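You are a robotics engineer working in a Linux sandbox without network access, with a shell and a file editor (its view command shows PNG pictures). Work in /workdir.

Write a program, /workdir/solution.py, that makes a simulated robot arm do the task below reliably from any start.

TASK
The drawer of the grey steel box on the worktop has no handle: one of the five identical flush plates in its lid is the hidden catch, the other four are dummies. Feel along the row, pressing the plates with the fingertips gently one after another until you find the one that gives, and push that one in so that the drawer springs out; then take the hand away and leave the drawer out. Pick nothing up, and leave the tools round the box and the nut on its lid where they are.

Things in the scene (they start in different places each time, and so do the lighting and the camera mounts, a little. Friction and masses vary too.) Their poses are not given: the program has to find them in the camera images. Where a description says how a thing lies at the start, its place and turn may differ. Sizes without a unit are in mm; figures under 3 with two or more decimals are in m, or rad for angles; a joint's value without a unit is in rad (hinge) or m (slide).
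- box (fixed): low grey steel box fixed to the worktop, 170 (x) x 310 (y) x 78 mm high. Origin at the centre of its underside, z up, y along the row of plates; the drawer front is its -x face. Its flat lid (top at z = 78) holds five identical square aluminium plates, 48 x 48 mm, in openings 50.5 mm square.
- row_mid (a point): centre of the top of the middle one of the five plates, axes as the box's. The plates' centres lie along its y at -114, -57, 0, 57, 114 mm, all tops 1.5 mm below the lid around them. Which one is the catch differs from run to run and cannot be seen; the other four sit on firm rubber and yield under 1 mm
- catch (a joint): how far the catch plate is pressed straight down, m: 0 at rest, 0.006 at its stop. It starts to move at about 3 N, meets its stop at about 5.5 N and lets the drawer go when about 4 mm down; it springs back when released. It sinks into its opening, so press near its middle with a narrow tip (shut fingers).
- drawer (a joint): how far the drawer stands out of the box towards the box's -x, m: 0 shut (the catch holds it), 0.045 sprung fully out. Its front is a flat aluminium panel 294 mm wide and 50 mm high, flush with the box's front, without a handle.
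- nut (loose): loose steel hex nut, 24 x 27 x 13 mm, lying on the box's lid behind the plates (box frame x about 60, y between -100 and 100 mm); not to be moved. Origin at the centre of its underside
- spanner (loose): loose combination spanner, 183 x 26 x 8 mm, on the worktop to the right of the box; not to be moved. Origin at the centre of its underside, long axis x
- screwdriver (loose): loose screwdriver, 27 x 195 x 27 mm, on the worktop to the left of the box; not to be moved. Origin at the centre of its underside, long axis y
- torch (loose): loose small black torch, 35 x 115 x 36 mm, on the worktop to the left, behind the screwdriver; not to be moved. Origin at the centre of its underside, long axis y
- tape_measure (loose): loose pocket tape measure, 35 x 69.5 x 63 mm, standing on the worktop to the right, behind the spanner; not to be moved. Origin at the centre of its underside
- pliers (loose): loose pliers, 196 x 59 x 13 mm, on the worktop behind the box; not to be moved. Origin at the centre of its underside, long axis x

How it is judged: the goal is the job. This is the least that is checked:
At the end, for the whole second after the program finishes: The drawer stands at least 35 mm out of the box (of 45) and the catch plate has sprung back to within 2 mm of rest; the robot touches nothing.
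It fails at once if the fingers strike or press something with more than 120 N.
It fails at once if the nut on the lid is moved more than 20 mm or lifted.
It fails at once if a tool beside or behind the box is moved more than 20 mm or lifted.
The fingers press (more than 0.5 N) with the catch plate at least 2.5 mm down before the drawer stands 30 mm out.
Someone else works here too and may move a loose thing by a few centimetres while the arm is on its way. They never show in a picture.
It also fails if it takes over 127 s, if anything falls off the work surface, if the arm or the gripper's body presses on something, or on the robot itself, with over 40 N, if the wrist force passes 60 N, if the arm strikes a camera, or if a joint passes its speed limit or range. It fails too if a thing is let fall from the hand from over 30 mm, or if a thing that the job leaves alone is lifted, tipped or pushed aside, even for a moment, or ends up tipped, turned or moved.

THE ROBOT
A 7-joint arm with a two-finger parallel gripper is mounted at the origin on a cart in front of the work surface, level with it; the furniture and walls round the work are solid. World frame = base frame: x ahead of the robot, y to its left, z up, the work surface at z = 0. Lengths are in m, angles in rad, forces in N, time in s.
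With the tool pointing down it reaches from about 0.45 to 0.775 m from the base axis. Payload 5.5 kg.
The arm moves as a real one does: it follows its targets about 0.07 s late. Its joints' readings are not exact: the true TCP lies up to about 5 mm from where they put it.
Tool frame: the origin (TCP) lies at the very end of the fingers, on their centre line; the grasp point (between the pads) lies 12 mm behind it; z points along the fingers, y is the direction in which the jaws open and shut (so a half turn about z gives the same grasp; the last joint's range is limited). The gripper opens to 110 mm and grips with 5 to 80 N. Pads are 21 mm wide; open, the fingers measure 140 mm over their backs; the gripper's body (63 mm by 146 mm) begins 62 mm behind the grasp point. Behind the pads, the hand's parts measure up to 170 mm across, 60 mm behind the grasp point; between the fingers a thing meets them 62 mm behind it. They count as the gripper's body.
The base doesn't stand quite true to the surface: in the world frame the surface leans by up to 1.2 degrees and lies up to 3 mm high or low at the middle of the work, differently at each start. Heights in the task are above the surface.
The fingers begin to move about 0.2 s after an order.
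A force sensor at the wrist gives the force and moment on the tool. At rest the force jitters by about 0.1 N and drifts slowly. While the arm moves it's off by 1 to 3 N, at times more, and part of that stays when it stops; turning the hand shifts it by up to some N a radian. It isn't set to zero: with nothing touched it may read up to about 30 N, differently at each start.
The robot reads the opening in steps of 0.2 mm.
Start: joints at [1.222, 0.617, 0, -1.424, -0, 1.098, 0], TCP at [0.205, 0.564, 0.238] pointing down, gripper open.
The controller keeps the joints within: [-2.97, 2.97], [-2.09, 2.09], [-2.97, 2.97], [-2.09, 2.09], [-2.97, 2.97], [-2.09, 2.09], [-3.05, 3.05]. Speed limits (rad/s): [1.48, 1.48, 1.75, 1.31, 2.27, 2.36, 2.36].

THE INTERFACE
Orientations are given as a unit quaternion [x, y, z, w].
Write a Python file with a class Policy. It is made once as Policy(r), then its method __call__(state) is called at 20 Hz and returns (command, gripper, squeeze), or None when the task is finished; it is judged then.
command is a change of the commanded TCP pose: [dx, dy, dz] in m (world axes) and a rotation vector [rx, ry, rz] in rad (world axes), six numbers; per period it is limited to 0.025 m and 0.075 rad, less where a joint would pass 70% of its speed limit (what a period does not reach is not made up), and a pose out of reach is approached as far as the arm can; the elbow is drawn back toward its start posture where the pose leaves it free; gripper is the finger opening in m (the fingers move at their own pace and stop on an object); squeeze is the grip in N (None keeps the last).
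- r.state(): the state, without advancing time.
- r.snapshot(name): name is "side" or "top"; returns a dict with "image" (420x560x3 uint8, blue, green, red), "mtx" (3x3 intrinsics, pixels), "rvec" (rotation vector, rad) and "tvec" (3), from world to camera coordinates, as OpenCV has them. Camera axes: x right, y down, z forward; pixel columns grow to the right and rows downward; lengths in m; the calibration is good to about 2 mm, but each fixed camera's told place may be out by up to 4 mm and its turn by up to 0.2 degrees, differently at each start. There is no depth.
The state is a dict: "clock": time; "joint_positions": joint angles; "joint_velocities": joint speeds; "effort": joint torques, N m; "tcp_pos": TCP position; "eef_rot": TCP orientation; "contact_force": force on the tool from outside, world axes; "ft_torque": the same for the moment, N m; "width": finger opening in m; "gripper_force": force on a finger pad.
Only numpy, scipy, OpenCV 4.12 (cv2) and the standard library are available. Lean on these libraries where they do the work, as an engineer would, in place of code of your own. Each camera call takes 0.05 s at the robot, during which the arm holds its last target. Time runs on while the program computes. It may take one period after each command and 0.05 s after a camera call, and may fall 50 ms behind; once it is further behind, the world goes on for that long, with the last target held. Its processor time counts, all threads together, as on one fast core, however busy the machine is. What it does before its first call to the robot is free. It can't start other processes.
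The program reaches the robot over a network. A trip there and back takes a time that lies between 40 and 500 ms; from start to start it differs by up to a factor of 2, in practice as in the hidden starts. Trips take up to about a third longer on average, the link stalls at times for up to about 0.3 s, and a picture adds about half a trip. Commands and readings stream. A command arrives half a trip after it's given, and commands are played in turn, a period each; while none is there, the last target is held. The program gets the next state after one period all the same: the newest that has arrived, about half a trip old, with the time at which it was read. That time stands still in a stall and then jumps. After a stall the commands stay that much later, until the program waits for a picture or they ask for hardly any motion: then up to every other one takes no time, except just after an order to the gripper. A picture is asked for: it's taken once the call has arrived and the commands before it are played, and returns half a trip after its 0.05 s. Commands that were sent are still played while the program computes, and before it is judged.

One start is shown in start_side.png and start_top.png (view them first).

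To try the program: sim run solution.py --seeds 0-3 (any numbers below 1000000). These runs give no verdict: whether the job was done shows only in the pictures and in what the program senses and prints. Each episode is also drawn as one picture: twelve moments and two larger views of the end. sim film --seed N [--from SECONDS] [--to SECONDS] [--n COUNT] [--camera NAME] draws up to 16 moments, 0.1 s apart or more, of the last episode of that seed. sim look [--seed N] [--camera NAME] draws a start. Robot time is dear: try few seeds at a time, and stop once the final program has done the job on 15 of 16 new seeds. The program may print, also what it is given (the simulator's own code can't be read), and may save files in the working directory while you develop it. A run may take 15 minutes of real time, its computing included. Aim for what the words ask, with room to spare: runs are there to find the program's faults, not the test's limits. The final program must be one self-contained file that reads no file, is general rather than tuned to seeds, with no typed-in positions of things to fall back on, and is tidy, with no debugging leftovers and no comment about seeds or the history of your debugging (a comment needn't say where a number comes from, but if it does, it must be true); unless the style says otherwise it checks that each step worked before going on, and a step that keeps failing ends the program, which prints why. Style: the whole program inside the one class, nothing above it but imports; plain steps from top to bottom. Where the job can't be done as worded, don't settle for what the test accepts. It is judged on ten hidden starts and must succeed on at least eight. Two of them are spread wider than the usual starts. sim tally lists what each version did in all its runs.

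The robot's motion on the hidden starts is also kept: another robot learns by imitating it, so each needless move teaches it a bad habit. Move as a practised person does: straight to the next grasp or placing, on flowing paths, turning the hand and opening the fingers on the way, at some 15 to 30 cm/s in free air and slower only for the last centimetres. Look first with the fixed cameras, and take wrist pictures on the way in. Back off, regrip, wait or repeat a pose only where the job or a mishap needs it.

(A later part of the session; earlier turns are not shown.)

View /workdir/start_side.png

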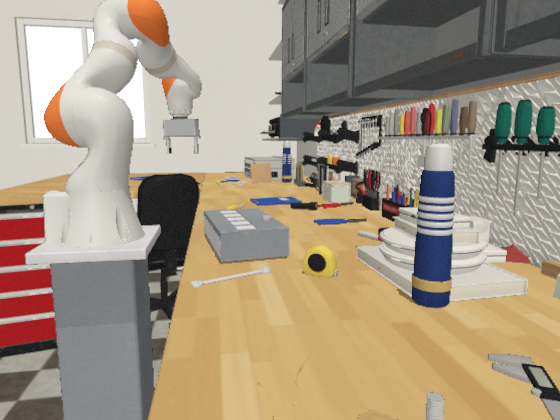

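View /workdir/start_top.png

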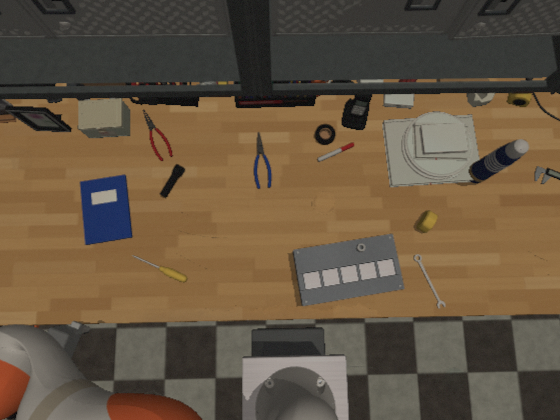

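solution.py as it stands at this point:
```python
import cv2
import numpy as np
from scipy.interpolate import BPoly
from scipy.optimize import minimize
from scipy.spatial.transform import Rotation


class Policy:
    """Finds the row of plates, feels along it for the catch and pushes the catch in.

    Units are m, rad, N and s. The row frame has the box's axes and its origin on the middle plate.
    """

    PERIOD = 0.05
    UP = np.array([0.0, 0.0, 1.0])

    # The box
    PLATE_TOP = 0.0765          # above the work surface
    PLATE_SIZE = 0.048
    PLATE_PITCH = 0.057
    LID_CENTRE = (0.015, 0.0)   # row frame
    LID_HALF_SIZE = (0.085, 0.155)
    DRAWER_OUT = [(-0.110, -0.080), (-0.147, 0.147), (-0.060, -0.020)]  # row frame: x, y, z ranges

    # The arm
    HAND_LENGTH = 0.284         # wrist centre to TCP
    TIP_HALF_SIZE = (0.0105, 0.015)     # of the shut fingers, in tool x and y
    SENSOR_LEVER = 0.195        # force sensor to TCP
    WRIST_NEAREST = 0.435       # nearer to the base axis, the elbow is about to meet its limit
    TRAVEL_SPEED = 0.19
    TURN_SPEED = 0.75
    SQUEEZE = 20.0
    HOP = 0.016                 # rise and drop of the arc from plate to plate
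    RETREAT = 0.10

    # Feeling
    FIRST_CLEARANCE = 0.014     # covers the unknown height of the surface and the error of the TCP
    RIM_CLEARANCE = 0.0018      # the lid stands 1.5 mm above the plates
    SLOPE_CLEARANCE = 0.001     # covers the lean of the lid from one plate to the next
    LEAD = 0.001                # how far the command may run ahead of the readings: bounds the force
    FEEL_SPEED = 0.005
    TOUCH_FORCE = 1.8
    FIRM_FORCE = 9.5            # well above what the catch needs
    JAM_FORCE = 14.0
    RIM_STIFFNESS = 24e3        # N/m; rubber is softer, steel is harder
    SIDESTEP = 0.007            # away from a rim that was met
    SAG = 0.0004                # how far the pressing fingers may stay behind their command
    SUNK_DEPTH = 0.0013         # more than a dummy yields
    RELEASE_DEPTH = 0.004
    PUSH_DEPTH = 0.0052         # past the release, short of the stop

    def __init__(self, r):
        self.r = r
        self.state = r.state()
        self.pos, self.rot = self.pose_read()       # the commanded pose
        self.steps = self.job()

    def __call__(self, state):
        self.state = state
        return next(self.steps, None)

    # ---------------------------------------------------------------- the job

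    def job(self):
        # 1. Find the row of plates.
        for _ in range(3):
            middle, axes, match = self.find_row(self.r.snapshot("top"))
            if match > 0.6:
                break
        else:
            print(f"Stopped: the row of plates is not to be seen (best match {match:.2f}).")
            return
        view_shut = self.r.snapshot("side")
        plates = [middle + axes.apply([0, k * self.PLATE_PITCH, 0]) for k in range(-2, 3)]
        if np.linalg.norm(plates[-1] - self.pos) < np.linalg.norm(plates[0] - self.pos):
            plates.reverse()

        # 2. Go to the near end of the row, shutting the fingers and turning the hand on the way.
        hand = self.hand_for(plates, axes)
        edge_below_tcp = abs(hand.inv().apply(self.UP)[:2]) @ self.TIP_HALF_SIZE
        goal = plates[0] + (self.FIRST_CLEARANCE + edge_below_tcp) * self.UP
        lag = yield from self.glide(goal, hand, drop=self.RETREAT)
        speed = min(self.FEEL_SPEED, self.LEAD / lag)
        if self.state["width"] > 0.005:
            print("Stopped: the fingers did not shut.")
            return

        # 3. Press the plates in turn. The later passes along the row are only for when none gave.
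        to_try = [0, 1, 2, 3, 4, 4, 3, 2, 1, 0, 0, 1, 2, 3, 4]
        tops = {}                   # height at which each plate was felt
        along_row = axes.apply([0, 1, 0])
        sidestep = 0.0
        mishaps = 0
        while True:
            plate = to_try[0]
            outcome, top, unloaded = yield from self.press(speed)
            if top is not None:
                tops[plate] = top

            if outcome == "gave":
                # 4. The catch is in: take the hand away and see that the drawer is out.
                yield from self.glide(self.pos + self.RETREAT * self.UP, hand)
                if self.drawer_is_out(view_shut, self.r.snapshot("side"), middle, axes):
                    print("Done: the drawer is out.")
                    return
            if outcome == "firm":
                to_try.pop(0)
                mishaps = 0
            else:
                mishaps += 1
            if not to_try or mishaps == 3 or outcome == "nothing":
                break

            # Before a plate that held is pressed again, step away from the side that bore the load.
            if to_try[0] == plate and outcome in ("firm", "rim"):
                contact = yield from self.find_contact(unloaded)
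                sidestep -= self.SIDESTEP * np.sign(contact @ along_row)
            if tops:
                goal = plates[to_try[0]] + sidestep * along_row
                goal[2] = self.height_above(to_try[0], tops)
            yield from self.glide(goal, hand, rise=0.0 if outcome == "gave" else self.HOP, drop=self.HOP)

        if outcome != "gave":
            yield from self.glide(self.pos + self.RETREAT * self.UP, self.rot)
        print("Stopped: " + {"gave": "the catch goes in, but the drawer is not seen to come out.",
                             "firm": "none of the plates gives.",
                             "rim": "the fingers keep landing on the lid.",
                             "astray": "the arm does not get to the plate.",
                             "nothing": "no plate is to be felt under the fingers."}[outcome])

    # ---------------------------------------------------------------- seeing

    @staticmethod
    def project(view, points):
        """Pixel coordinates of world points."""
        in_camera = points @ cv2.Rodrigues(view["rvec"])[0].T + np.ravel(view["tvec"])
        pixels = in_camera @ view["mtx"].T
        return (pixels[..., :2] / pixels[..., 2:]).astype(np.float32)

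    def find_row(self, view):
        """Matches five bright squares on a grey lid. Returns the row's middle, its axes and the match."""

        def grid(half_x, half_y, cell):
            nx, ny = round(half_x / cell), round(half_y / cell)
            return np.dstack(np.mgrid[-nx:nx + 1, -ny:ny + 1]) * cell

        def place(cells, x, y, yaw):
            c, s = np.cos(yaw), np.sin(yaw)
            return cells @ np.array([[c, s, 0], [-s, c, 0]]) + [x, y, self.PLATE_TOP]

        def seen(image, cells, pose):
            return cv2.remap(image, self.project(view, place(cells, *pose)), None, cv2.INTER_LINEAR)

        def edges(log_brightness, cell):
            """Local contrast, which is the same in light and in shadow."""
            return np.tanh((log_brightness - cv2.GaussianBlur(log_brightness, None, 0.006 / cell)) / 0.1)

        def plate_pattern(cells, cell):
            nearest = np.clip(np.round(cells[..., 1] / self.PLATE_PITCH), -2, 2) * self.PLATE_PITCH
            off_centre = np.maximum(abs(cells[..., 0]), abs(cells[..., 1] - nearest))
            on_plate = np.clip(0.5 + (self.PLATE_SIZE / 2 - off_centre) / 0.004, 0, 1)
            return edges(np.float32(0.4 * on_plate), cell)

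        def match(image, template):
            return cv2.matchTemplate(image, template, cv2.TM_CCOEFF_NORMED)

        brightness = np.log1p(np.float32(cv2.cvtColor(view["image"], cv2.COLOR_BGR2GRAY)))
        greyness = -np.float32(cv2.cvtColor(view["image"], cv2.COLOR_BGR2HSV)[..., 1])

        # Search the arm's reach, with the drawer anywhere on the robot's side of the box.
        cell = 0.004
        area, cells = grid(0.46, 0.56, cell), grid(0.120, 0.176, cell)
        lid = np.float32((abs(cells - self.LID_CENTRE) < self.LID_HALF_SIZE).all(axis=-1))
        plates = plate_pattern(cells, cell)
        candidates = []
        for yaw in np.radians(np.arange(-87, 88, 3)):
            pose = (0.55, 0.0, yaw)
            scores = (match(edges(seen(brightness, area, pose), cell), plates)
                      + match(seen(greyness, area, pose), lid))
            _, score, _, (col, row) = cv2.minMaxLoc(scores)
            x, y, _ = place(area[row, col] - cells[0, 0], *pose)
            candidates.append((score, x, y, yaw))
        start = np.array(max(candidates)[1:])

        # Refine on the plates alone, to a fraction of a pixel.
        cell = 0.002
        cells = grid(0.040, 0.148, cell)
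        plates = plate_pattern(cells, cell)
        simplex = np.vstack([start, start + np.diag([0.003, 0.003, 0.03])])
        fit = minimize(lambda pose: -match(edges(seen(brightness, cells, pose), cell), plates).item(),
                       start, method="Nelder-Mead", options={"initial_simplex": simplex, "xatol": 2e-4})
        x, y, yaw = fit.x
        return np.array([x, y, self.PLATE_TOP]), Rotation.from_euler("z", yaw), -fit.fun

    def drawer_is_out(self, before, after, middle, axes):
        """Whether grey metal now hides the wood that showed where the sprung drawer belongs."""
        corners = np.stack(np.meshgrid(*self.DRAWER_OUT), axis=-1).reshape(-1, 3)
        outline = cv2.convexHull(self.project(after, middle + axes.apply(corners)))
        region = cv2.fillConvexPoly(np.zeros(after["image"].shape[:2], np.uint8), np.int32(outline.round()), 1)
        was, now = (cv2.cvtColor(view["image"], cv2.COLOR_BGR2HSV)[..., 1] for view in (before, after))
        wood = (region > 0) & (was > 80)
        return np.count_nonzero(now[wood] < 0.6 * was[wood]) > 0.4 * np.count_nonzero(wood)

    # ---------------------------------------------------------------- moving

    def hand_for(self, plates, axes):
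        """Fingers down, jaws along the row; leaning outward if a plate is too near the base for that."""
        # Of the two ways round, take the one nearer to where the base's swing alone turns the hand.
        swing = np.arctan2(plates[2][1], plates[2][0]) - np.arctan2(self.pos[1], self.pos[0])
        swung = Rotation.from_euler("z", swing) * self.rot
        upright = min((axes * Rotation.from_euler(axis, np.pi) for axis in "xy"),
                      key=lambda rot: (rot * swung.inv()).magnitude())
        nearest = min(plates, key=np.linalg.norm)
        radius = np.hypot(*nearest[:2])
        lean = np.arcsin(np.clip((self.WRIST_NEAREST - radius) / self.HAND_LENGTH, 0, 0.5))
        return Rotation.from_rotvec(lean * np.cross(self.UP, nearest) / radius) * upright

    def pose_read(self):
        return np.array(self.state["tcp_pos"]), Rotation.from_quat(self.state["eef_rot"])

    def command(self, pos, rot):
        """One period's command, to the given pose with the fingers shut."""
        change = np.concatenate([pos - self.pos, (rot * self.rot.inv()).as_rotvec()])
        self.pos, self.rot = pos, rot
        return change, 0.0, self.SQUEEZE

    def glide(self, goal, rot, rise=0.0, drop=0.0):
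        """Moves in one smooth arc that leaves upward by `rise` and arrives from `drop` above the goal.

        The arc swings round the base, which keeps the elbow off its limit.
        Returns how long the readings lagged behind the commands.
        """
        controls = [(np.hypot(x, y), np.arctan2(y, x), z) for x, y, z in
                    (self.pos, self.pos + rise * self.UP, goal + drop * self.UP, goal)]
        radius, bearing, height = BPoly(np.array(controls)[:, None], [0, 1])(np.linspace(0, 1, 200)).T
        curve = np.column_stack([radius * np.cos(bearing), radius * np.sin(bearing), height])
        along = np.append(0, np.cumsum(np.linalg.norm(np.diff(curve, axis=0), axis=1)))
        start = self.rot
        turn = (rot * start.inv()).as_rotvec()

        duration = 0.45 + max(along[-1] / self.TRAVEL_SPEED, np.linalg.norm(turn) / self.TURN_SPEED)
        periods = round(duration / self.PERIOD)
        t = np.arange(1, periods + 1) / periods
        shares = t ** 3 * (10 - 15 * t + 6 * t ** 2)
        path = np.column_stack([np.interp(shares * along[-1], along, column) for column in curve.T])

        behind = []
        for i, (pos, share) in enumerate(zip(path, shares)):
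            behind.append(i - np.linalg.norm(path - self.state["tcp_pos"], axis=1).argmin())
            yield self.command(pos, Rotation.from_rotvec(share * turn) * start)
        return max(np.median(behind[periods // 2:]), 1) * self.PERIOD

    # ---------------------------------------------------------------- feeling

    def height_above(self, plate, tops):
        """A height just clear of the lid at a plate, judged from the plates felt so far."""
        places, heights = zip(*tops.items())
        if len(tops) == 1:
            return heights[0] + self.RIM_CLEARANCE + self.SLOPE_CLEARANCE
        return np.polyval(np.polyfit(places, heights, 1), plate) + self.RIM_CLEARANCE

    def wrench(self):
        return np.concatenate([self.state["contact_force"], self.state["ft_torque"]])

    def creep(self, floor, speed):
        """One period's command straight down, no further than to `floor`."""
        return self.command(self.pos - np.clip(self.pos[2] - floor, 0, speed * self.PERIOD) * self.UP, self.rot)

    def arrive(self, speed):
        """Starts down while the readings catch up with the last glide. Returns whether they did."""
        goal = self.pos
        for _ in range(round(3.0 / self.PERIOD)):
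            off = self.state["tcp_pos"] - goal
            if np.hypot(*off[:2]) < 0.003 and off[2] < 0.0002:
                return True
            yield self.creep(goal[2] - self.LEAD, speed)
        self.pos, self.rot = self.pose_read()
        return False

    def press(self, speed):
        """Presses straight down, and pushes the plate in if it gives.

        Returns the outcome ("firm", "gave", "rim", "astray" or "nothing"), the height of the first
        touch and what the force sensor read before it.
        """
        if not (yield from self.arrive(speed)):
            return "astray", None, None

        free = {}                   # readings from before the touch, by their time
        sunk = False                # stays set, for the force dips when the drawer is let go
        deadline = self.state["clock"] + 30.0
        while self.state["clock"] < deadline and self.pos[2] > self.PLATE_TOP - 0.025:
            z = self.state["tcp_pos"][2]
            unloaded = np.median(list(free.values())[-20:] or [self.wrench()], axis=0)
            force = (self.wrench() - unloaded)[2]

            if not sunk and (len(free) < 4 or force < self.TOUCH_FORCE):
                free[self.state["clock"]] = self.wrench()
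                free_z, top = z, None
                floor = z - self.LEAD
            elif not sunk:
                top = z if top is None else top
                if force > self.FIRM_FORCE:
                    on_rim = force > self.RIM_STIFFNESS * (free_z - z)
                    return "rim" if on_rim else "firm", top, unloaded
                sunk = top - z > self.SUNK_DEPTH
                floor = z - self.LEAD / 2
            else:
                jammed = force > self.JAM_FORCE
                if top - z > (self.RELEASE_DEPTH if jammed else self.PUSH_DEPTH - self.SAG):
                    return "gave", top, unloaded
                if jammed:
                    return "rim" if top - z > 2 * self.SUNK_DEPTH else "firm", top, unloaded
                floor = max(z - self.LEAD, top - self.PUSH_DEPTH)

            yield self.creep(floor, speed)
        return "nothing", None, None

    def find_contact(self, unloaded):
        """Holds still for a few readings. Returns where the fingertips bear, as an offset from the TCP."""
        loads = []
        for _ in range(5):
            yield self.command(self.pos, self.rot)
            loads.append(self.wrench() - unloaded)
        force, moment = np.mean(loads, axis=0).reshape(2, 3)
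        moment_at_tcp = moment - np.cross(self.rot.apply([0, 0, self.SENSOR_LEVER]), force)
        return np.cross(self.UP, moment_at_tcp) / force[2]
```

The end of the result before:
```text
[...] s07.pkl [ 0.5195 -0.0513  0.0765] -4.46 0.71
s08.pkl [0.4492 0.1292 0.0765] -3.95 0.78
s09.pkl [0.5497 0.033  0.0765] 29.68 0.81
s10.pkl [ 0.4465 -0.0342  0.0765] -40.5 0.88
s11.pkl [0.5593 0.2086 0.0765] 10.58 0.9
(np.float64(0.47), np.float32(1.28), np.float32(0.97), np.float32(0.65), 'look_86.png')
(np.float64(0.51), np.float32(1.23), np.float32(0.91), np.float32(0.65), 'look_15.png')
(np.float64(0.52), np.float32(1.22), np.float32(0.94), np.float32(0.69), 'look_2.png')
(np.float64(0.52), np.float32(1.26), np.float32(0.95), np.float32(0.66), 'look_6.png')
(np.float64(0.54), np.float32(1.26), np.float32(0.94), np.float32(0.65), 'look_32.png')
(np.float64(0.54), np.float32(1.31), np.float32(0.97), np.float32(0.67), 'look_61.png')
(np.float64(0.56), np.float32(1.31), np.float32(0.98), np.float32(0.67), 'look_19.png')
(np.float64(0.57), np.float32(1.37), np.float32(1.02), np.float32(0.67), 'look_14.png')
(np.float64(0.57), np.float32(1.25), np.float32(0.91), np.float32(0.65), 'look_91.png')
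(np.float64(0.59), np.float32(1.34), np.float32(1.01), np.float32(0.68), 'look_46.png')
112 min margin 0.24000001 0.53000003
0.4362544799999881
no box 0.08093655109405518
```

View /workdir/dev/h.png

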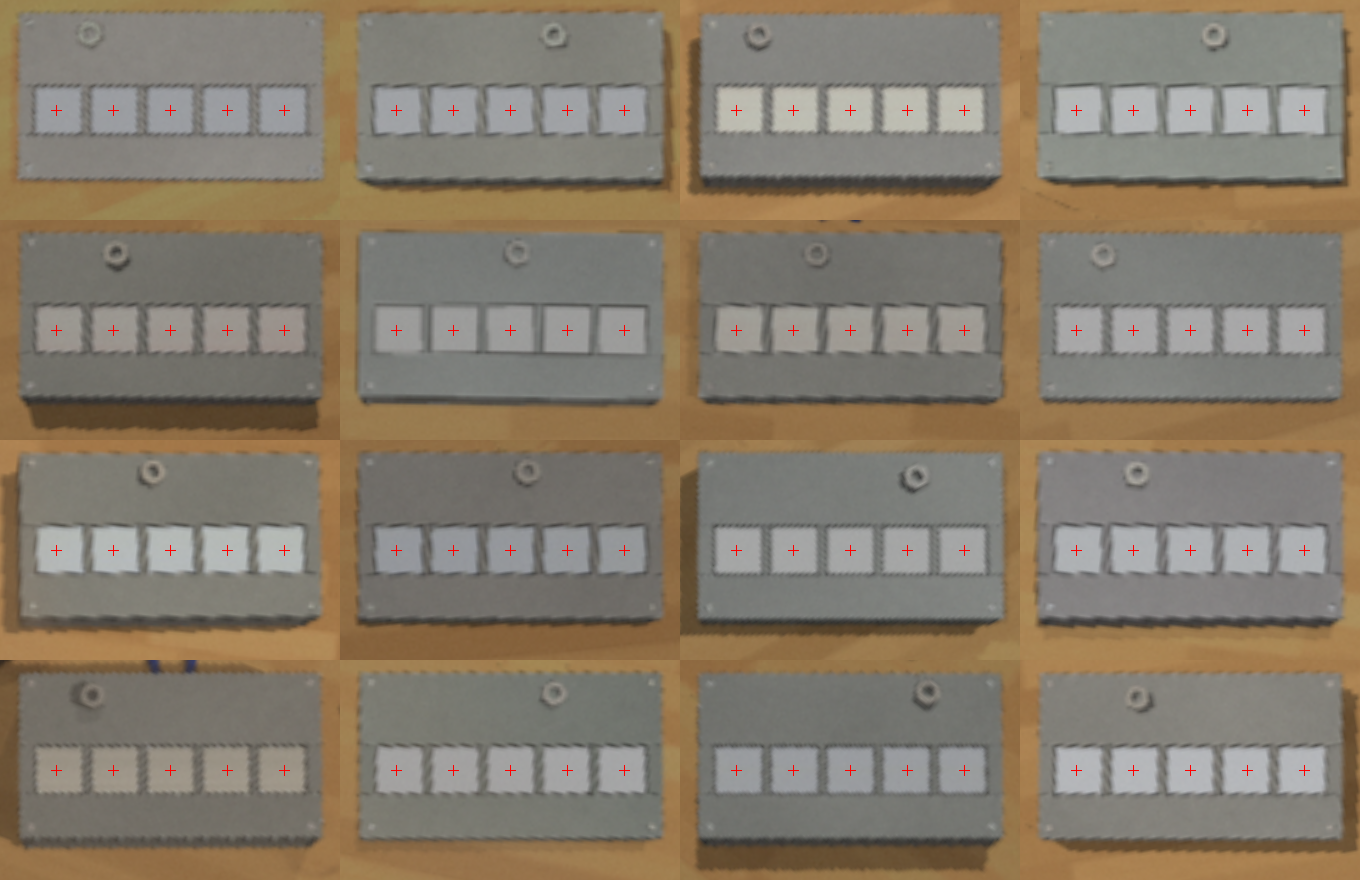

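```bash
cd /workdir; python3 - <<'E'
s=open('solution.py').read()
s=s.replace('''            return edges(np.float32(0.4 * on_plate), cell)
''','''            in_seam = np.exp(-((off_centre - self.SEAM) / 0.002) ** 2)
            return edges(np.float32(0.3 * on_plate - 0.25 * in_seam), cell)
''')
s=s.replace("    PLATE_PITCH = 0.057\n","    PLATE_PITCH = 0.057\n    SEAM = 0.0246               # from a plate's centre to the dark gap round it\n")
s=s.replace("match > 0.6","match > 0.3")
open('solution.py','w').write(s)
E
python3 dev/vt3.py; cat solution.py
```

```text
s00.pkl [ 0.5178 -0.084   0.0765] -5.02 0.89
s01.pkl [0.5292 0.0405 0.0765] -22.87 0.91
s02.pkl [ 0.4363 -0.0407  0.0765] -0.33 0.88
s03.pkl [ 0.4897 -0.1037  0.0765] -37.59 0.94
s04.pkl [0.525  0.1634 0.0765] 5.77 0.88
s05.pkl [0.4888 0.051  0.0765] 18.5 0.91
s06.pkl [0.5111 0.0438 0.0765] -29.64 0.95
s07.pkl [ 0.5196 -0.0513  0.0765] -4.41 0.88
s08.pkl [0.4493 0.1294 0.0765] -3.92 0.9
s09.pkl [0.5499 0.0331 0.0765] 29.7 0.94
s10.pkl [ 0.4467 -0.0343  0.0765] -40.43 0.93
s11.pkl [0.5595 0.2088 0.0765] 10.54 0.84
(np.float64(0.69), np.float32(1.32), np.float32(1.05), np.float32(0.67), 'look_2.png')
(np.float64(0.69), np.float32(1.3), np.float32(0.98), np.float32(0.64), 'look_91.png')
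(np.float64(0.72), np.float32(1.38), np.float32(1.08), np.float32(0.67), 'look_19.png')
(np.float64(0.73), np.float32(1.51), np.float32(1.16), np.float32(0.66), 'look_22.png')
(np.float64(0.74), np.float32(1.41), np.float32(1.08), np.float32(0.65), 'look_32.png')
(np.float64(0.75), np.float32(1.44), np.float32(1.12), np.float32(0.65), 'look_61.png')
(np.float64(0.75), np.float32(1.48), np.float32(1.16), np.float32(0.67), 'look_87.png')
(np.float64(0.75), np.float32(1.41), np.float32(1.09), np.float32(0.67), 'look_92.png')
(np.float64(0.75), np.float32(1.45), np.float32(1.12), np.float32(0.63), 'look_98.png')
(np.float64(0.75), np.float32(1.35), np.float32(1.05), np.float32(0.65), 'look_99.png')
112 min margin 0.23000002 0.65000004
0.4134987880000125
no box 0.08255371451377869
import cv2
import numpy as np
from scipy.interpolate import BPoly
from scipy.optimize import minimize
from scipy.spatial.transform import Rotation


class Policy:
    """Finds the row of plates, feels along it for the catch and pushes the catch in.

    Units are m, rad, N and s. The row frame has the box's axes and its origin on the middle plate.
    """

    PERIOD = 0.05
    UP = np.array([0.0, 0.0, 1.0])

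    # The box
    PLATE_TOP = 0.0765          # above the work surface
    PLATE_SIZE = 0.048
    PLATE_PITCH = 0.057
    SEAM = 0.0246               # from a plate's centre to the dark gap round it
    LID_CENTRE = (0.015, 0.0)   # row frame
    LID_HALF_SIZE = (0.085, 0.155)
    DRAWER_OUT = [(-0.110, -0.080), (-0.147, 0.147), (-0.060, -0.020)]  # row frame: x, y, z ranges

    # The arm
    HAND_LENGTH = 0.284         # wrist centre to TCP
    TIP_HALF_SIZE = (0.0105, 0.015)     # of the shut fingers, in tool x and y
    SENSOR_LEVER = 0.195        # force sensor to TCP
    WRIST_NEAREST = 0.435       # nearer to the base axis, the elbow is about to meet its limit
    TRAVEL_SPEED = 0.19
    TURN_SPEED = 0.75
    SQUEEZE = 20.0
    HOP = 0.016                 # rise and drop of the arc from plate to plate
    RETREAT = 0.10

    # Feeling
    FIRST_CLEARANCE = 0.014     # covers the unknown height of the surface and the error of the TCP
    RIM_CLEARANCE = 0.0018      # the lid stands 1.5 mm above the plates
    SLOPE_CLEARANCE = 0.001     # covers the lean of the lid from one plate to the next
    LEAD = 0.001                # how far the command may run ahead of the readings: bounds the force
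    FEEL_SPEED = 0.005
    TOUCH_FORCE = 1.8
    FIRM_FORCE = 9.5            # well above what the catch needs
    JAM_FORCE = 14.0
    RIM_STIFFNESS = 24e3        # N/m; rubber is softer, steel is harder
    SIDESTEP = 0.007            # away from a rim that was met
    SAG = 0.0004                # how far the pressing fingers may stay behind their command
    SUNK_DEPTH = 0.0013         # more than a dummy yields
    RELEASE_DEPTH = 0.004
    PUSH_DEPTH = 0.0052         # past the release, short of the stop

    def __init__(self, r):
        self.r = r
        self.state = r.state()
        self.pos, self.rot = self.pose_read()       # the commanded pose
        self.steps = self.job()

    def __call__(self, state):
        self.state = state
        return next(self.steps, None)

    # ---------------------------------------------------------------- the job

    def job(self):
        # 1. Find the row of plates.
        for _ in range(3):
            middle, axes, match = self.find_row(self.r.snapshot("top"))
            if match > 0.3:
                break
        else:
            print(f"Stopped: the row of plates is not to be seen (best match {match:.2f}).")
            return
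        view_shut = self.r.snapshot("side")
        plates = [middle + axes.apply([0, k * self.PLATE_PITCH, 0]) for k in range(-2, 3)]
        if np.linalg.norm(plates[-1] - self.pos) < np.linalg.norm(plates[0] - self.pos):
            plates.reverse()

        # 2. Go to the near end of the row, shutting the fingers and turning the hand on the way.
        hand = self.hand_for(plates, axes)
        edge_below_tcp = abs(hand.inv().apply(self.UP)[:2]) @ self.TIP_HALF_SIZE
        goal = plates[0] + (self.FIRST_CLEARANCE + edge_below_tcp) * self.UP
        lag = yield from self.glide(goal, hand, drop=self.RETREAT)
        speed = min(self.FEEL_SPEED, self.LEAD / lag)
        if self.state["width"] > 0.005:
            print("Stopped: the fingers did not shut.")
            return

        # 3. Press the plates in turn. The later passes along the row are only for when none gave.
        to_try = [0, 1, 2, 3, 4, 4, 3, 2, 1, 0, 0, 1, 2, 3, 4]
        tops = {}                   # height at which each plate was felt
        along_row = axes.apply([0, 1, 0])
        sidestep = 0.0
        mishaps = 0
        while True:
            plate = to_try[0]
            outcome, top, unloaded = yield from self.press(speed)
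            if top is not None:
                tops[plate] = top

            if outcome == "gave":
                # 4. The catch is in: take the hand away and see that the drawer is out.
                yield from self.glide(self.pos + self.RETREAT * self.UP, hand)
                if self.drawer_is_out(view_shut, self.r.snapshot("side"), middle, axes):
                    print("Done: the drawer is out.")
                    return
            if outcome == "firm":
                to_try.pop(0)
                mishaps = 0
            else:
                mishaps += 1
            if not to_try or mishaps == 3 or outcome == "nothing":
                break

            # Before a plate that held is pressed again, step away from the side that bore the load.
            if to_try[0] == plate and outcome in ("firm", "rim"):
                contact = yield from self.find_contact(unloaded)
                sidestep -= self.SIDESTEP * np.sign(contact @ along_row)
            if tops:
                goal = plates[to_try[0]] + sidestep * along_row
                goal[2] = self.height_above(to_try[0], tops)
            yield from self.glide(goal, hand, rise=0.0 if outcome == "gave" else self.HOP, drop=self.HOP)

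        if outcome != "gave":
            yield from self.glide(self.pos + self.RETREAT * self.UP, self.rot)
        print("Stopped: " + {"gave": "the catch goes in, but the drawer is not seen to come out.",
                             "firm": "none of the plates gives.",
                             "rim": "the fingers keep landing on the lid.",
                             "astray": "the arm does not get to the plate.",
                             "nothing": "no plate is to be felt under the fingers."}[outcome])

    # ---------------------------------------------------------------- seeing

    @staticmethod
    def project(view, points):
        """Pixel coordinates of world points."""
        in_camera = points @ cv2.Rodrigues(view["rvec"])[0].T + np.ravel(view["tvec"])
        pixels = in_camera @ view["mtx"].T
        return (pixels[..., :2] / pixels[..., 2:]).astype(np.float32)

    def find_row(self, view):
        """Matches five bright squares on a grey lid. Returns the row's middle, its axes and the match."""

        def grid(half_x, half_y, cell):
            nx, ny = round(half_x / cell), round(half_y / cell)
            return np.dstack(np.mgrid[-nx:nx + 1, -ny:ny + 1]) * cell

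        def place(cells, x, y, yaw):
            c, s = np.cos(yaw), np.sin(yaw)
            return cells @ np.array([[c, s, 0], [-s, c, 0]]) + [x, y, self.PLATE_TOP]

        def seen(image, cells, pose):
            return cv2.remap(image, self.project(view, place(cells, *pose)), None, cv2.INTER_LINEAR)

        def edges(log_brightness, cell):
            """Local contrast, which is the same in light and in shadow."""
            return np.tanh((log_brightness - cv2.GaussianBlur(log_brightness, None, 0.006 / cell)) / 0.1)

        def plate_pattern(cells, cell):
            nearest = np.clip(np.round(cells[..., 1] / self.PLATE_PITCH), -2, 2) * self.PLATE_PITCH
            off_centre = np.maximum(abs(cells[..., 0]), abs(cells[..., 1] - nearest))
            on_plate = np.clip(0.5 + (self.PLATE_SIZE / 2 - off_centre) / 0.004, 0, 1)
            in_seam = np.exp(-((off_centre - self.SEAM) / 0.002) ** 2)
            return edges(np.float32(0.3 * on_plate - 0.25 * in_seam), cell)

        def match(image, template):
            return cv2.matchTemplate(image, template, cv2.TM_CCOEFF_NORMED)

        brightness = np.log1p(np.float32(cv2.cvtColor(view["image"], cv2.COLOR_BGR2GRAY)))
        greyness = -np.float32(cv2.cvtColor(view["image"], cv2.COLOR_BGR2HSV)[..., 1])

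        # Search the arm's reach, with the drawer anywhere on the robot's side of the box.
        cell = 0.004
        area, cells = grid(0.46, 0.56, cell), grid(0.120, 0.176, cell)
        lid = np.float32((abs(cells - self.LID_CENTRE) < self.LID_HALF_SIZE).all(axis=-1))
        plates = plate_pattern(cells, cell)
        candidates = []
        for yaw in np.radians(np.arange(-87, 88, 3)):
            pose = (0.55, 0.0, yaw)
            scores = (match(edges(seen(brightness, area, pose), cell), plates)
                      + match(seen(greyness, area, pose), lid))
            _, score, _, (col, row) = cv2.minMaxLoc(scores)
            x, y, _ = place(area[row, col] - cells[0, 0], *pose)
            candidates.append((score, x, y, yaw))
        start = np.array(max(candidates)[1:])

        # Refine on the plates alone, to a fraction of a pixel.
        cell = 0.002
        cells = grid(0.040, 0.148, cell)
        plates = plate_pattern(cells, cell)
        simplex = np.vstack([start, start + np.diag([0.003, 0.003, 0.03])])
        fit = minimize(lambda pose: -match(edges(seen(brightness, cells, pose), cell), plates).item(),
                       start, method="Nelder-Mead", options={"initial_simplex": simplex, "xatol": 2e-4})
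        x, y, yaw = fit.x
        return np.array([x, y, self.PLATE_TOP]), Rotation.from_euler("z", yaw), -fit.fun

    def drawer_is_out(self, before, after, middle, axes):
        """Whether grey metal now hides the wood that showed where the sprung drawer belongs."""
        corners = np.stack(np.meshgrid(*self.DRAWER_OUT), axis=-1).reshape(-1, 3)
        outline = cv2.convexHull(self.project(after, middle + axes.apply(corners)))
        region = cv2.fillConvexPoly(np.zeros(after["image"].shape[:2], np.uint8), np.int32(outline.round()), 1)
        was, now = (cv2.cvtColor(view["image"], cv2.COLOR_BGR2HSV)[..., 1] for view in (before, after))
        wood = (region > 0) & (was > 80)
        return np.count_nonzero(now[wood] < 0.6 * was[wood]) > 0.4 * np.count_nonzero(wood)

    # ---------------------------------------------------------------- moving

    def hand_for(self, plates, axes):
        """Fingers down, jaws along the row; leaning outward if a plate is too near the base for that."""
        # Of the two ways round, take the one nearer to where the base's swing alone turns the hand.
        swing = np.arctan2(plates[2][1], plates[2][0]) - np.arctan2(self.pos[1], self.pos[0])
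        swung = Rotation.from_euler("z", swing) * self.rot
        upright = min((axes * Rotation.from_euler(axis, np.pi) for axis in "xy"),
                      key=lambda rot: (rot * swung.inv()).magnitude())
        nearest = min(plates, key=np.linalg.norm)
        radius = np.hypot(*nearest[:2])
        lean = np.arcsin(np.clip((self.WRIST_NEAREST - radius) / self.HAND_LENGTH, 0, 0.5))
        return Rotation.from_rotvec(lean * np.cross(self.UP, nearest) / radius) * upright

    def pose_read(self):
        return np.array(self.state["tcp_pos"]), Rotation.from_quat(self.state["eef_rot"])

    def command(self, pos, rot):
        """One period's command, to the given pose with the fingers shut."""
        change = np.concatenate([pos - self.pos, (rot * self.rot.inv()).as_rotvec()])
        self.pos, self.rot = pos, rot
        return change, 0.0, self.SQUEEZE

    def glide(self, goal, rot, rise=0.0, drop=0.0):
        """Moves in one smooth arc that leaves upward by `rise` and arrives from `drop` above the goal.

        The arc swings round the base, which keeps the elbow off its limit.
        Returns how long the readings lagged behind the commands.
        """
        controls = [(np.hypot(x, y), np.arctan2(y, x), z) for x, y, z in
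                    (self.pos, self.pos + rise * self.UP, goal + drop * self.UP, goal)]
        radius, bearing, height = BPoly(np.array(controls)[:, None], [0, 1])(np.linspace(0, 1, 200)).T
        curve = np.column_stack([radius * np.cos(bearing), radius * np.sin(bearing), height])
        along = np.append(0, np.cumsum(np.linalg.norm(np.diff(curve, axis=0), axis=1)))
        start = self.rot
        turn = (rot * start.inv()).as_rotvec()

        duration = 0.45 + max(along[-1] / self.TRAVEL_SPEED, np.linalg.norm(turn) / self.TURN_SPEED)
        periods = round(duration / self.PERIOD)
        t = np.arange(1, periods + 1) / periods
        shares = t ** 3 * (10 - 15 * t + 6 * t ** 2)
        path = np.column_stack([np.interp(shares * along[-1], along, column) for column in curve.T])

        behind = []
        for i, (pos, share) in enumerate(zip(path, shares)):
            behind.append(i - np.linalg.norm(path - self.state["tcp_pos"], axis=1).argmin())
            yield self.command(pos, Rotation.from_rotvec(share * turn) * start)
        return max(np.median(behind[periods // 2:]), 1) * self.PERIOD

    # ---------------------------------------------------------------- feeling

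    def height_above(self, plate, tops):
        """A height just clear of the lid at a plate, judged from the plates felt so far."""
        places, heights = zip(*tops.items())
        if len(tops) == 1:
            return heights[0] + self.RIM_CLEARANCE + self.SLOPE_CLEARANCE
        return np.polyval(np.polyfit(places, heights, 1), plate) + self.RIM_CLEARANCE

    def wrench(self):
        return np.concatenate([self.state["contact_force"], self.state["ft_torque"]])

    def creep(self, floor, speed):
        """One period's command straight down, no further than to `floor`."""
        return self.command(self.pos - np.clip(self.pos[2] - floor, 0, speed * self.PERIOD) * self.UP, self.rot)

    def arrive(self, speed):
        """Starts down while the readings catch up with the last glide. Returns whether they did."""
        goal = self.pos
        for _ in range(round(3.0 / self.PERIOD)):
            off = self.state["tcp_pos"] - goal
            if np.hypot(*off[:2]) < 0.003 and off[2] < 0.0002:
                return True
            yield self.creep(goal[2] - self.LEAD, speed)
        self.pos, self.rot = self.pose_read()
        return False

    def press(self, speed):
        """Presses straight down, and pushes the plate in if it gives.

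        Returns the outcome ("firm", "gave", "rim", "astray" or "nothing"), the height of the first
        touch and what the force sensor read before it.
        """
        if not (yield from self.arrive(speed)):
            return "astray", None, None

        free = {}                   # readings from before the touch, by their time
        sunk = False                # stays set, for the force dips when the drawer is let go
        deadline = self.state["clock"] + 30.0
        while self.state["clock"] < deadline and self.pos[2] > self.PLATE_TOP - 0.025:
            z = self.state["tcp_pos"][2]
            unloaded = np.median(list(free.values())[-20:] or [self.wrench()], axis=0)
            force = (self.wrench() - unloaded)[2]

            if not sunk and (len(free) < 4 or force < self.TOUCH_FORCE):
                free[self.state["clock"]] = self.wrench()
                free_z, top = z, None
                floor = z - self.LEAD
            elif not sunk:
                top = z if top is None else top
                if force > self.FIRM_FORCE:
                    on_rim = force > self.RIM_STIFFNESS * (free_z - z)
                    return "rim" if on_rim else "firm", top, unloaded
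                sunk = top - z > self.SUNK_DEPTH
                floor = z - self.LEAD / 2
            else:
                jammed = force > self.JAM_FORCE
                if top - z > (self.RELEASE_DEPTH if jammed else self.PUSH_DEPTH - self.SAG):
                    return "gave", top, unloaded
                if jammed:
                    return "rim" if top - z > 2 * self.SUNK_DEPTH else "firm", top, unloaded
                floor = max(z - self.LEAD, top - self.PUSH_DEPTH)

            yield self.creep(floor, speed)
        return "nothing", None, None

    def find_contact(self, unloaded):
        """Holds still for a few readings. Returns where the fingertips bear, as an offset from the TCP."""
        loads = []
        for _ in range(5):
            yield self.command(self.pos, self.rot)
            loads.append(self.wrench() - unloaded)
        force, moment = np.mean(loads, axis=0).reshape(2, 3)
        moment_at_tcp = moment - np.cross(self.rot.apply([0, 0, self.SENSOR_LEVER]), force)
        return np.cross(self.UP, moment_at_tcp) / force[2]
```

```bash
cd /workdir; python3 - <<'E'
s=open('solution.py').read()
s=s.replace('''        if self.state["width"] > 0.005:
            print''','''        for _ in range(round(3.0 / self.PERIOD)):
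            if self.state["width"] < 0.005:
                break
            yield self.command(self.pos, self.rot)
        else:
            print''')
s=s.replace("np.median(behind[periods // 2:])","np.percentile(behind[periods // 2:], 25)")
s=s.replace('self.state["clock"] + 30.0','self.state["clock"] + 45.0')
s=s.replace("match > 0.3:","match > 0.4:").replace("(best match ","(match ")
s=s.replace("FEEL_SPEED = 0.005\n","FEEL_SPEED = 0.005          # at most; less over a slow link\n")
s=s.replace("SENSOR_LEVER = 0.195        # force sensor to TCP","SENSOR_LEVER = 0.195        # force sensor to TCP, roughly")
s=s.replace('"""Local contrast, which is the same in light and in shadow."""','"""Local contrast, which changes little from light to shadow."""')
open('solution.py','w').write(s)
E
sim run solution.py --seeds 1000-1007
```

```text
seed 1000: ran (28.91 s, 0.54 s of it while the program computed)
  peaks (forces smoothed over 0.04 s; joint_speed as a share of its limit): {'wrist_N': 13.1, 'joint_speed': 0.27}
  printed:
    Done: the drawer is out.
seed 1001: ran (24.47 s, 0.5 s of it while the program computed)
  peaks (forces smoothed over 0.04 s; joint_speed as a share of its limit): {'wrist_N': 12.36, 'joint_speed': 0.33}
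  printed:
    Done: the drawer is out.
seed 1002: ran (22.82 s, 0.5 s of it while the program computed)
  peaks (forces smoothed over 0.04 s; joint_speed as a share of its limit): {'wrist_N': 12.68, 'joint_speed': 0.31}
  printed:
    Done: the drawer is out.
seed 1003: ran (23.92 s, 0.47 s of it while the program computed)
  peaks (forces smoothed over 0.04 s; joint_speed as a share of its limit): {'wrist_N': 12.83, 'joint_speed': 0.3}
  printed:
    Done: the drawer is out.
seed 1004: ran (25.6 s, 0.55 s of it while the program computed)
  peaks (forces smoothed over 0.04 s; joint_speed as a share of its limit): {'wrist_N': 13.38, 'joint_speed': 0.31}
  printed:
    Done: the drawer is out.
seed 1005: ran (22.28 s, 0.53 s of it while the program computed)
  peaks (forces smoothed over 0.04 s; joint_speed as a share of its limit): {'wrist_N': 12.58, 'joint_speed': 0.27}
  printed:
    Done: the drawer is out.
seed 1006: ran (24.21 s, 0.53 s of it while the program computed)
  peaks (forces smoothed over 0.04 s; joint_speed as a share of its limit): {'wrist_N': 12.66, 'joint_speed': 0.27}
  printed:
    Done: the drawer is out.
seed 1007: ran (23.34 s, 0.53 s of it while the program computed)
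  peaks (forces smoothed over 0.04 s; joint_speed as a share of its limit): {'wrist_N': 12.19, 'joint_speed': 0.3}
  printed:
    Done: the drawer is out.
seed 1000 drawn, picture: /workdir/pics/film_46_1000.png
seed 1001 drawn, picture: /workdir/pics/film_46_1001.png
seed 1002 drawn, picture: /workdir/pics/film_46_1002.png
seed 1003 drawn, picture: /workdir/pics/film_46_1003.png
seed 1004 drawn, picture: /workdir/pics/film_46_1004.png
seed 1005 drawn, picture: /workdir/pics/film_46_1005.png
seed 1006 drawn, picture: /workdir/pics/film_46_1006.png
seed 1007 drawn, picture: /workdir/pics/film_46_1007.png
8 run
```

```bash
cd /workdir; sim run solution.py --seeds 1008-1015 | grep -v drawn; python3 -c "
import cv2,numpy as np,glob
I=[]
for s in range(1000,1016):
    im=cv2.imread(glob.glob(f'pics/film_*_{s}.png')[0])
    I.append(np.hstack([im[830:1030,200:460],im[800:1000,780:990]]))
cv2.imwrite('dev/h.png',np.vstack([np.hstack(I[i:i+4]) for i in range(0,16,4)]))"; sim tally
```

View /workdir/dev/h.png

```text
seed 1008: ran (20.63 s, 0.53 s of it while the program computed)
  peaks (forces smoothed over 0.04 s; joint_speed as a share of its limit): {'wrist_N': 12.66, 'joint_speed': 0.29}
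  printed:
    Done: the drawer is out.
seed 1009: ran (27.25 s, 0.57 s of it while the program computed)
  peaks (forces smoothed over 0.04 s; joint_speed as a share of its limit): {'wrist_N': 12.76, 'joint_speed': 0.28}
  printed:
    Done: the drawer is out.
seed 1010: ran (28.85 s, 0.58 s of it while the program computed)
  peaks (forces smoothed over 0.04 s; joint_speed as a share of its limit): {'wrist_N': 12.64, 'joint_speed': 0.32}
  printed:
    Done: the drawer is out.
seed 1011: ran (17.52 s, 0.57 s of it while the program computed)
  peaks (forces smoothed over 0.04 s; joint_speed as a share of its limit): {'wrist_N': 6.41, 'joint_speed': 0.28}
  printed:
    Done: the drawer is out.
seed 1012: ran (26.56 s, 0.56 s of it while the program computed)
  peaks (forces smoothed over 0.04 s; joint_speed as a share of its limit): {'wrist_N': 12.1, 'joint_speed': 0.3}
  printed:
    Done: the drawer is out.
seed 1013: ran (24.28 s, 0.6 s of it while the program computed)
  peaks (forces smoothed over 0.04 s; joint_speed as a share of its limit): {'wrist_N': 12.22, 'joint_speed': 0.29}
  printed:
    Done: the drawer is out.
seed 1014: ran (28.42 s, 0.56 s of it while the program computed)
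  peaks (forces smoothed over 0.04 s; joint_speed as a share of its limit): {'wrist_N': 11.5, 'joint_speed': 0.29}
  printed:
    Done: the drawer is out.
seed 1015: ran (21.92 s, 0.58 s of it while the program computed)
  peaks (forces smoothed over 0.04 s; joint_speed as a share of its limit): {'wrist_N': 13.68, 'joint_speed': 0.28}
  printed:
    Done: the drawer is out.
8 run
versions 1-3: 14 runs
version 4, dev/scan.py: 1 runs, on seeds 0; peak wrist force 44 N, highest fall 0 mm, largest shift of a thing to be left alone 4 mm
version 5, dev/logged.py: 6 runs, on seeds 0-3,10-11; peak wrist force 60 N, highest fall 0 mm, largest shift of a thing to be left alone 4 mm
version 6, dev/logged.py: 4 runs, on seeds 2-5; peak wrist force 13 N, highest fall 0 mm, largest shift of a thing to be left alone 4 mm
version 7, dev/offp.py: 2 runs, on seeds 3-4; peak wrist force 40 N, highest fall 0 mm, largest shift of a thing to be left alone 4 mm
version 8, dev/offm.py: 2 runs, on seeds 10-11; peak wrist force 26 N, highest fall 0 mm, largest shift of a thing to be left alone 4 mm
version 9, dev/rev.py: 1 runs, on seeds 11; peak wrist force 2 N, highest fall 0 mm, largest shift of a thing to be left alone 4 mm
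version 10, dev/offp.py: 1 runs, on seeds 3; peak wrist force 14 N, highest fall 0 mm, largest shift of a thing to be left alone 4 mm
version 11, dev/rev.py: 1 runs, on seeds 11; peak wrist force 12 N, highest fall 0 mm, largest shift of a thing to be left alone 4 mm
version 12, dev/lean.py: 1 runs, on seeds 11; peak wrist force 11 N, highest fall 0 mm, largest shift of a thing to be left alone 4 mm
version 13, dev/lean.py: 1 runs, on seeds 3; peak wrist force 12 N, highest fall 0 mm, largest shift of a thing to be left alone 4 mm
version 14, dev/logged.py: 4 runs, on seeds 20-23; peak wrist force 13 N, highest fall 0 mm, largest shift of a thing to be left alone 4 mm
version 15, solution.py as it stands: 16 runs, on seeds 1000-1015; peak wrist force 14 N, highest fall 0 mm, largest shift of a thing to be left alone 4 mm
```

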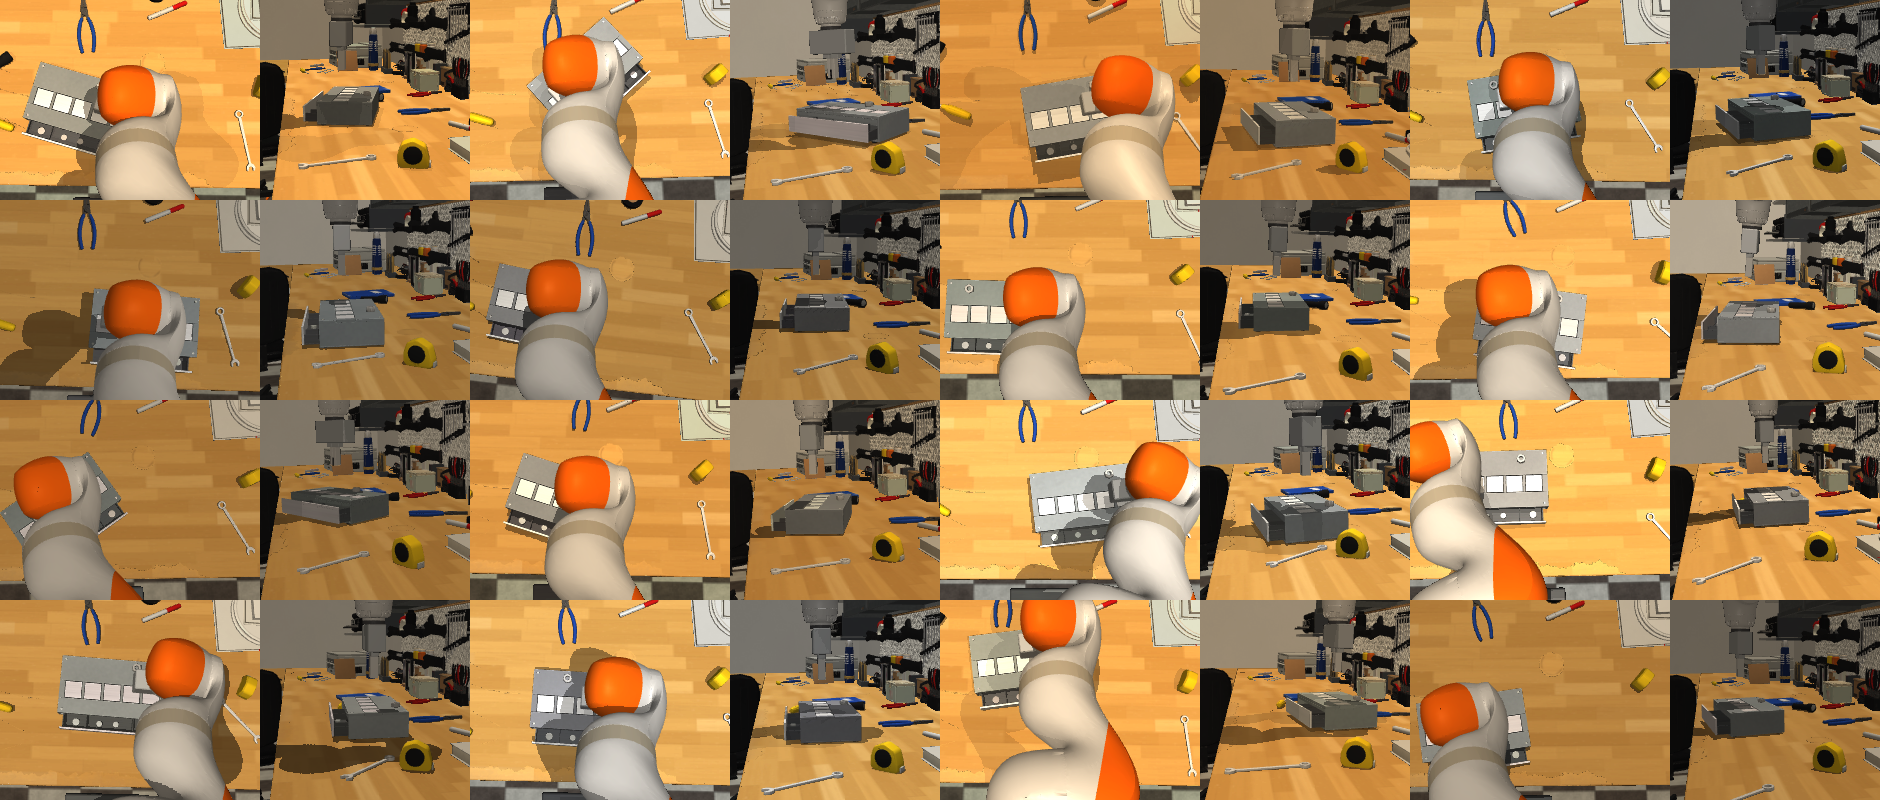

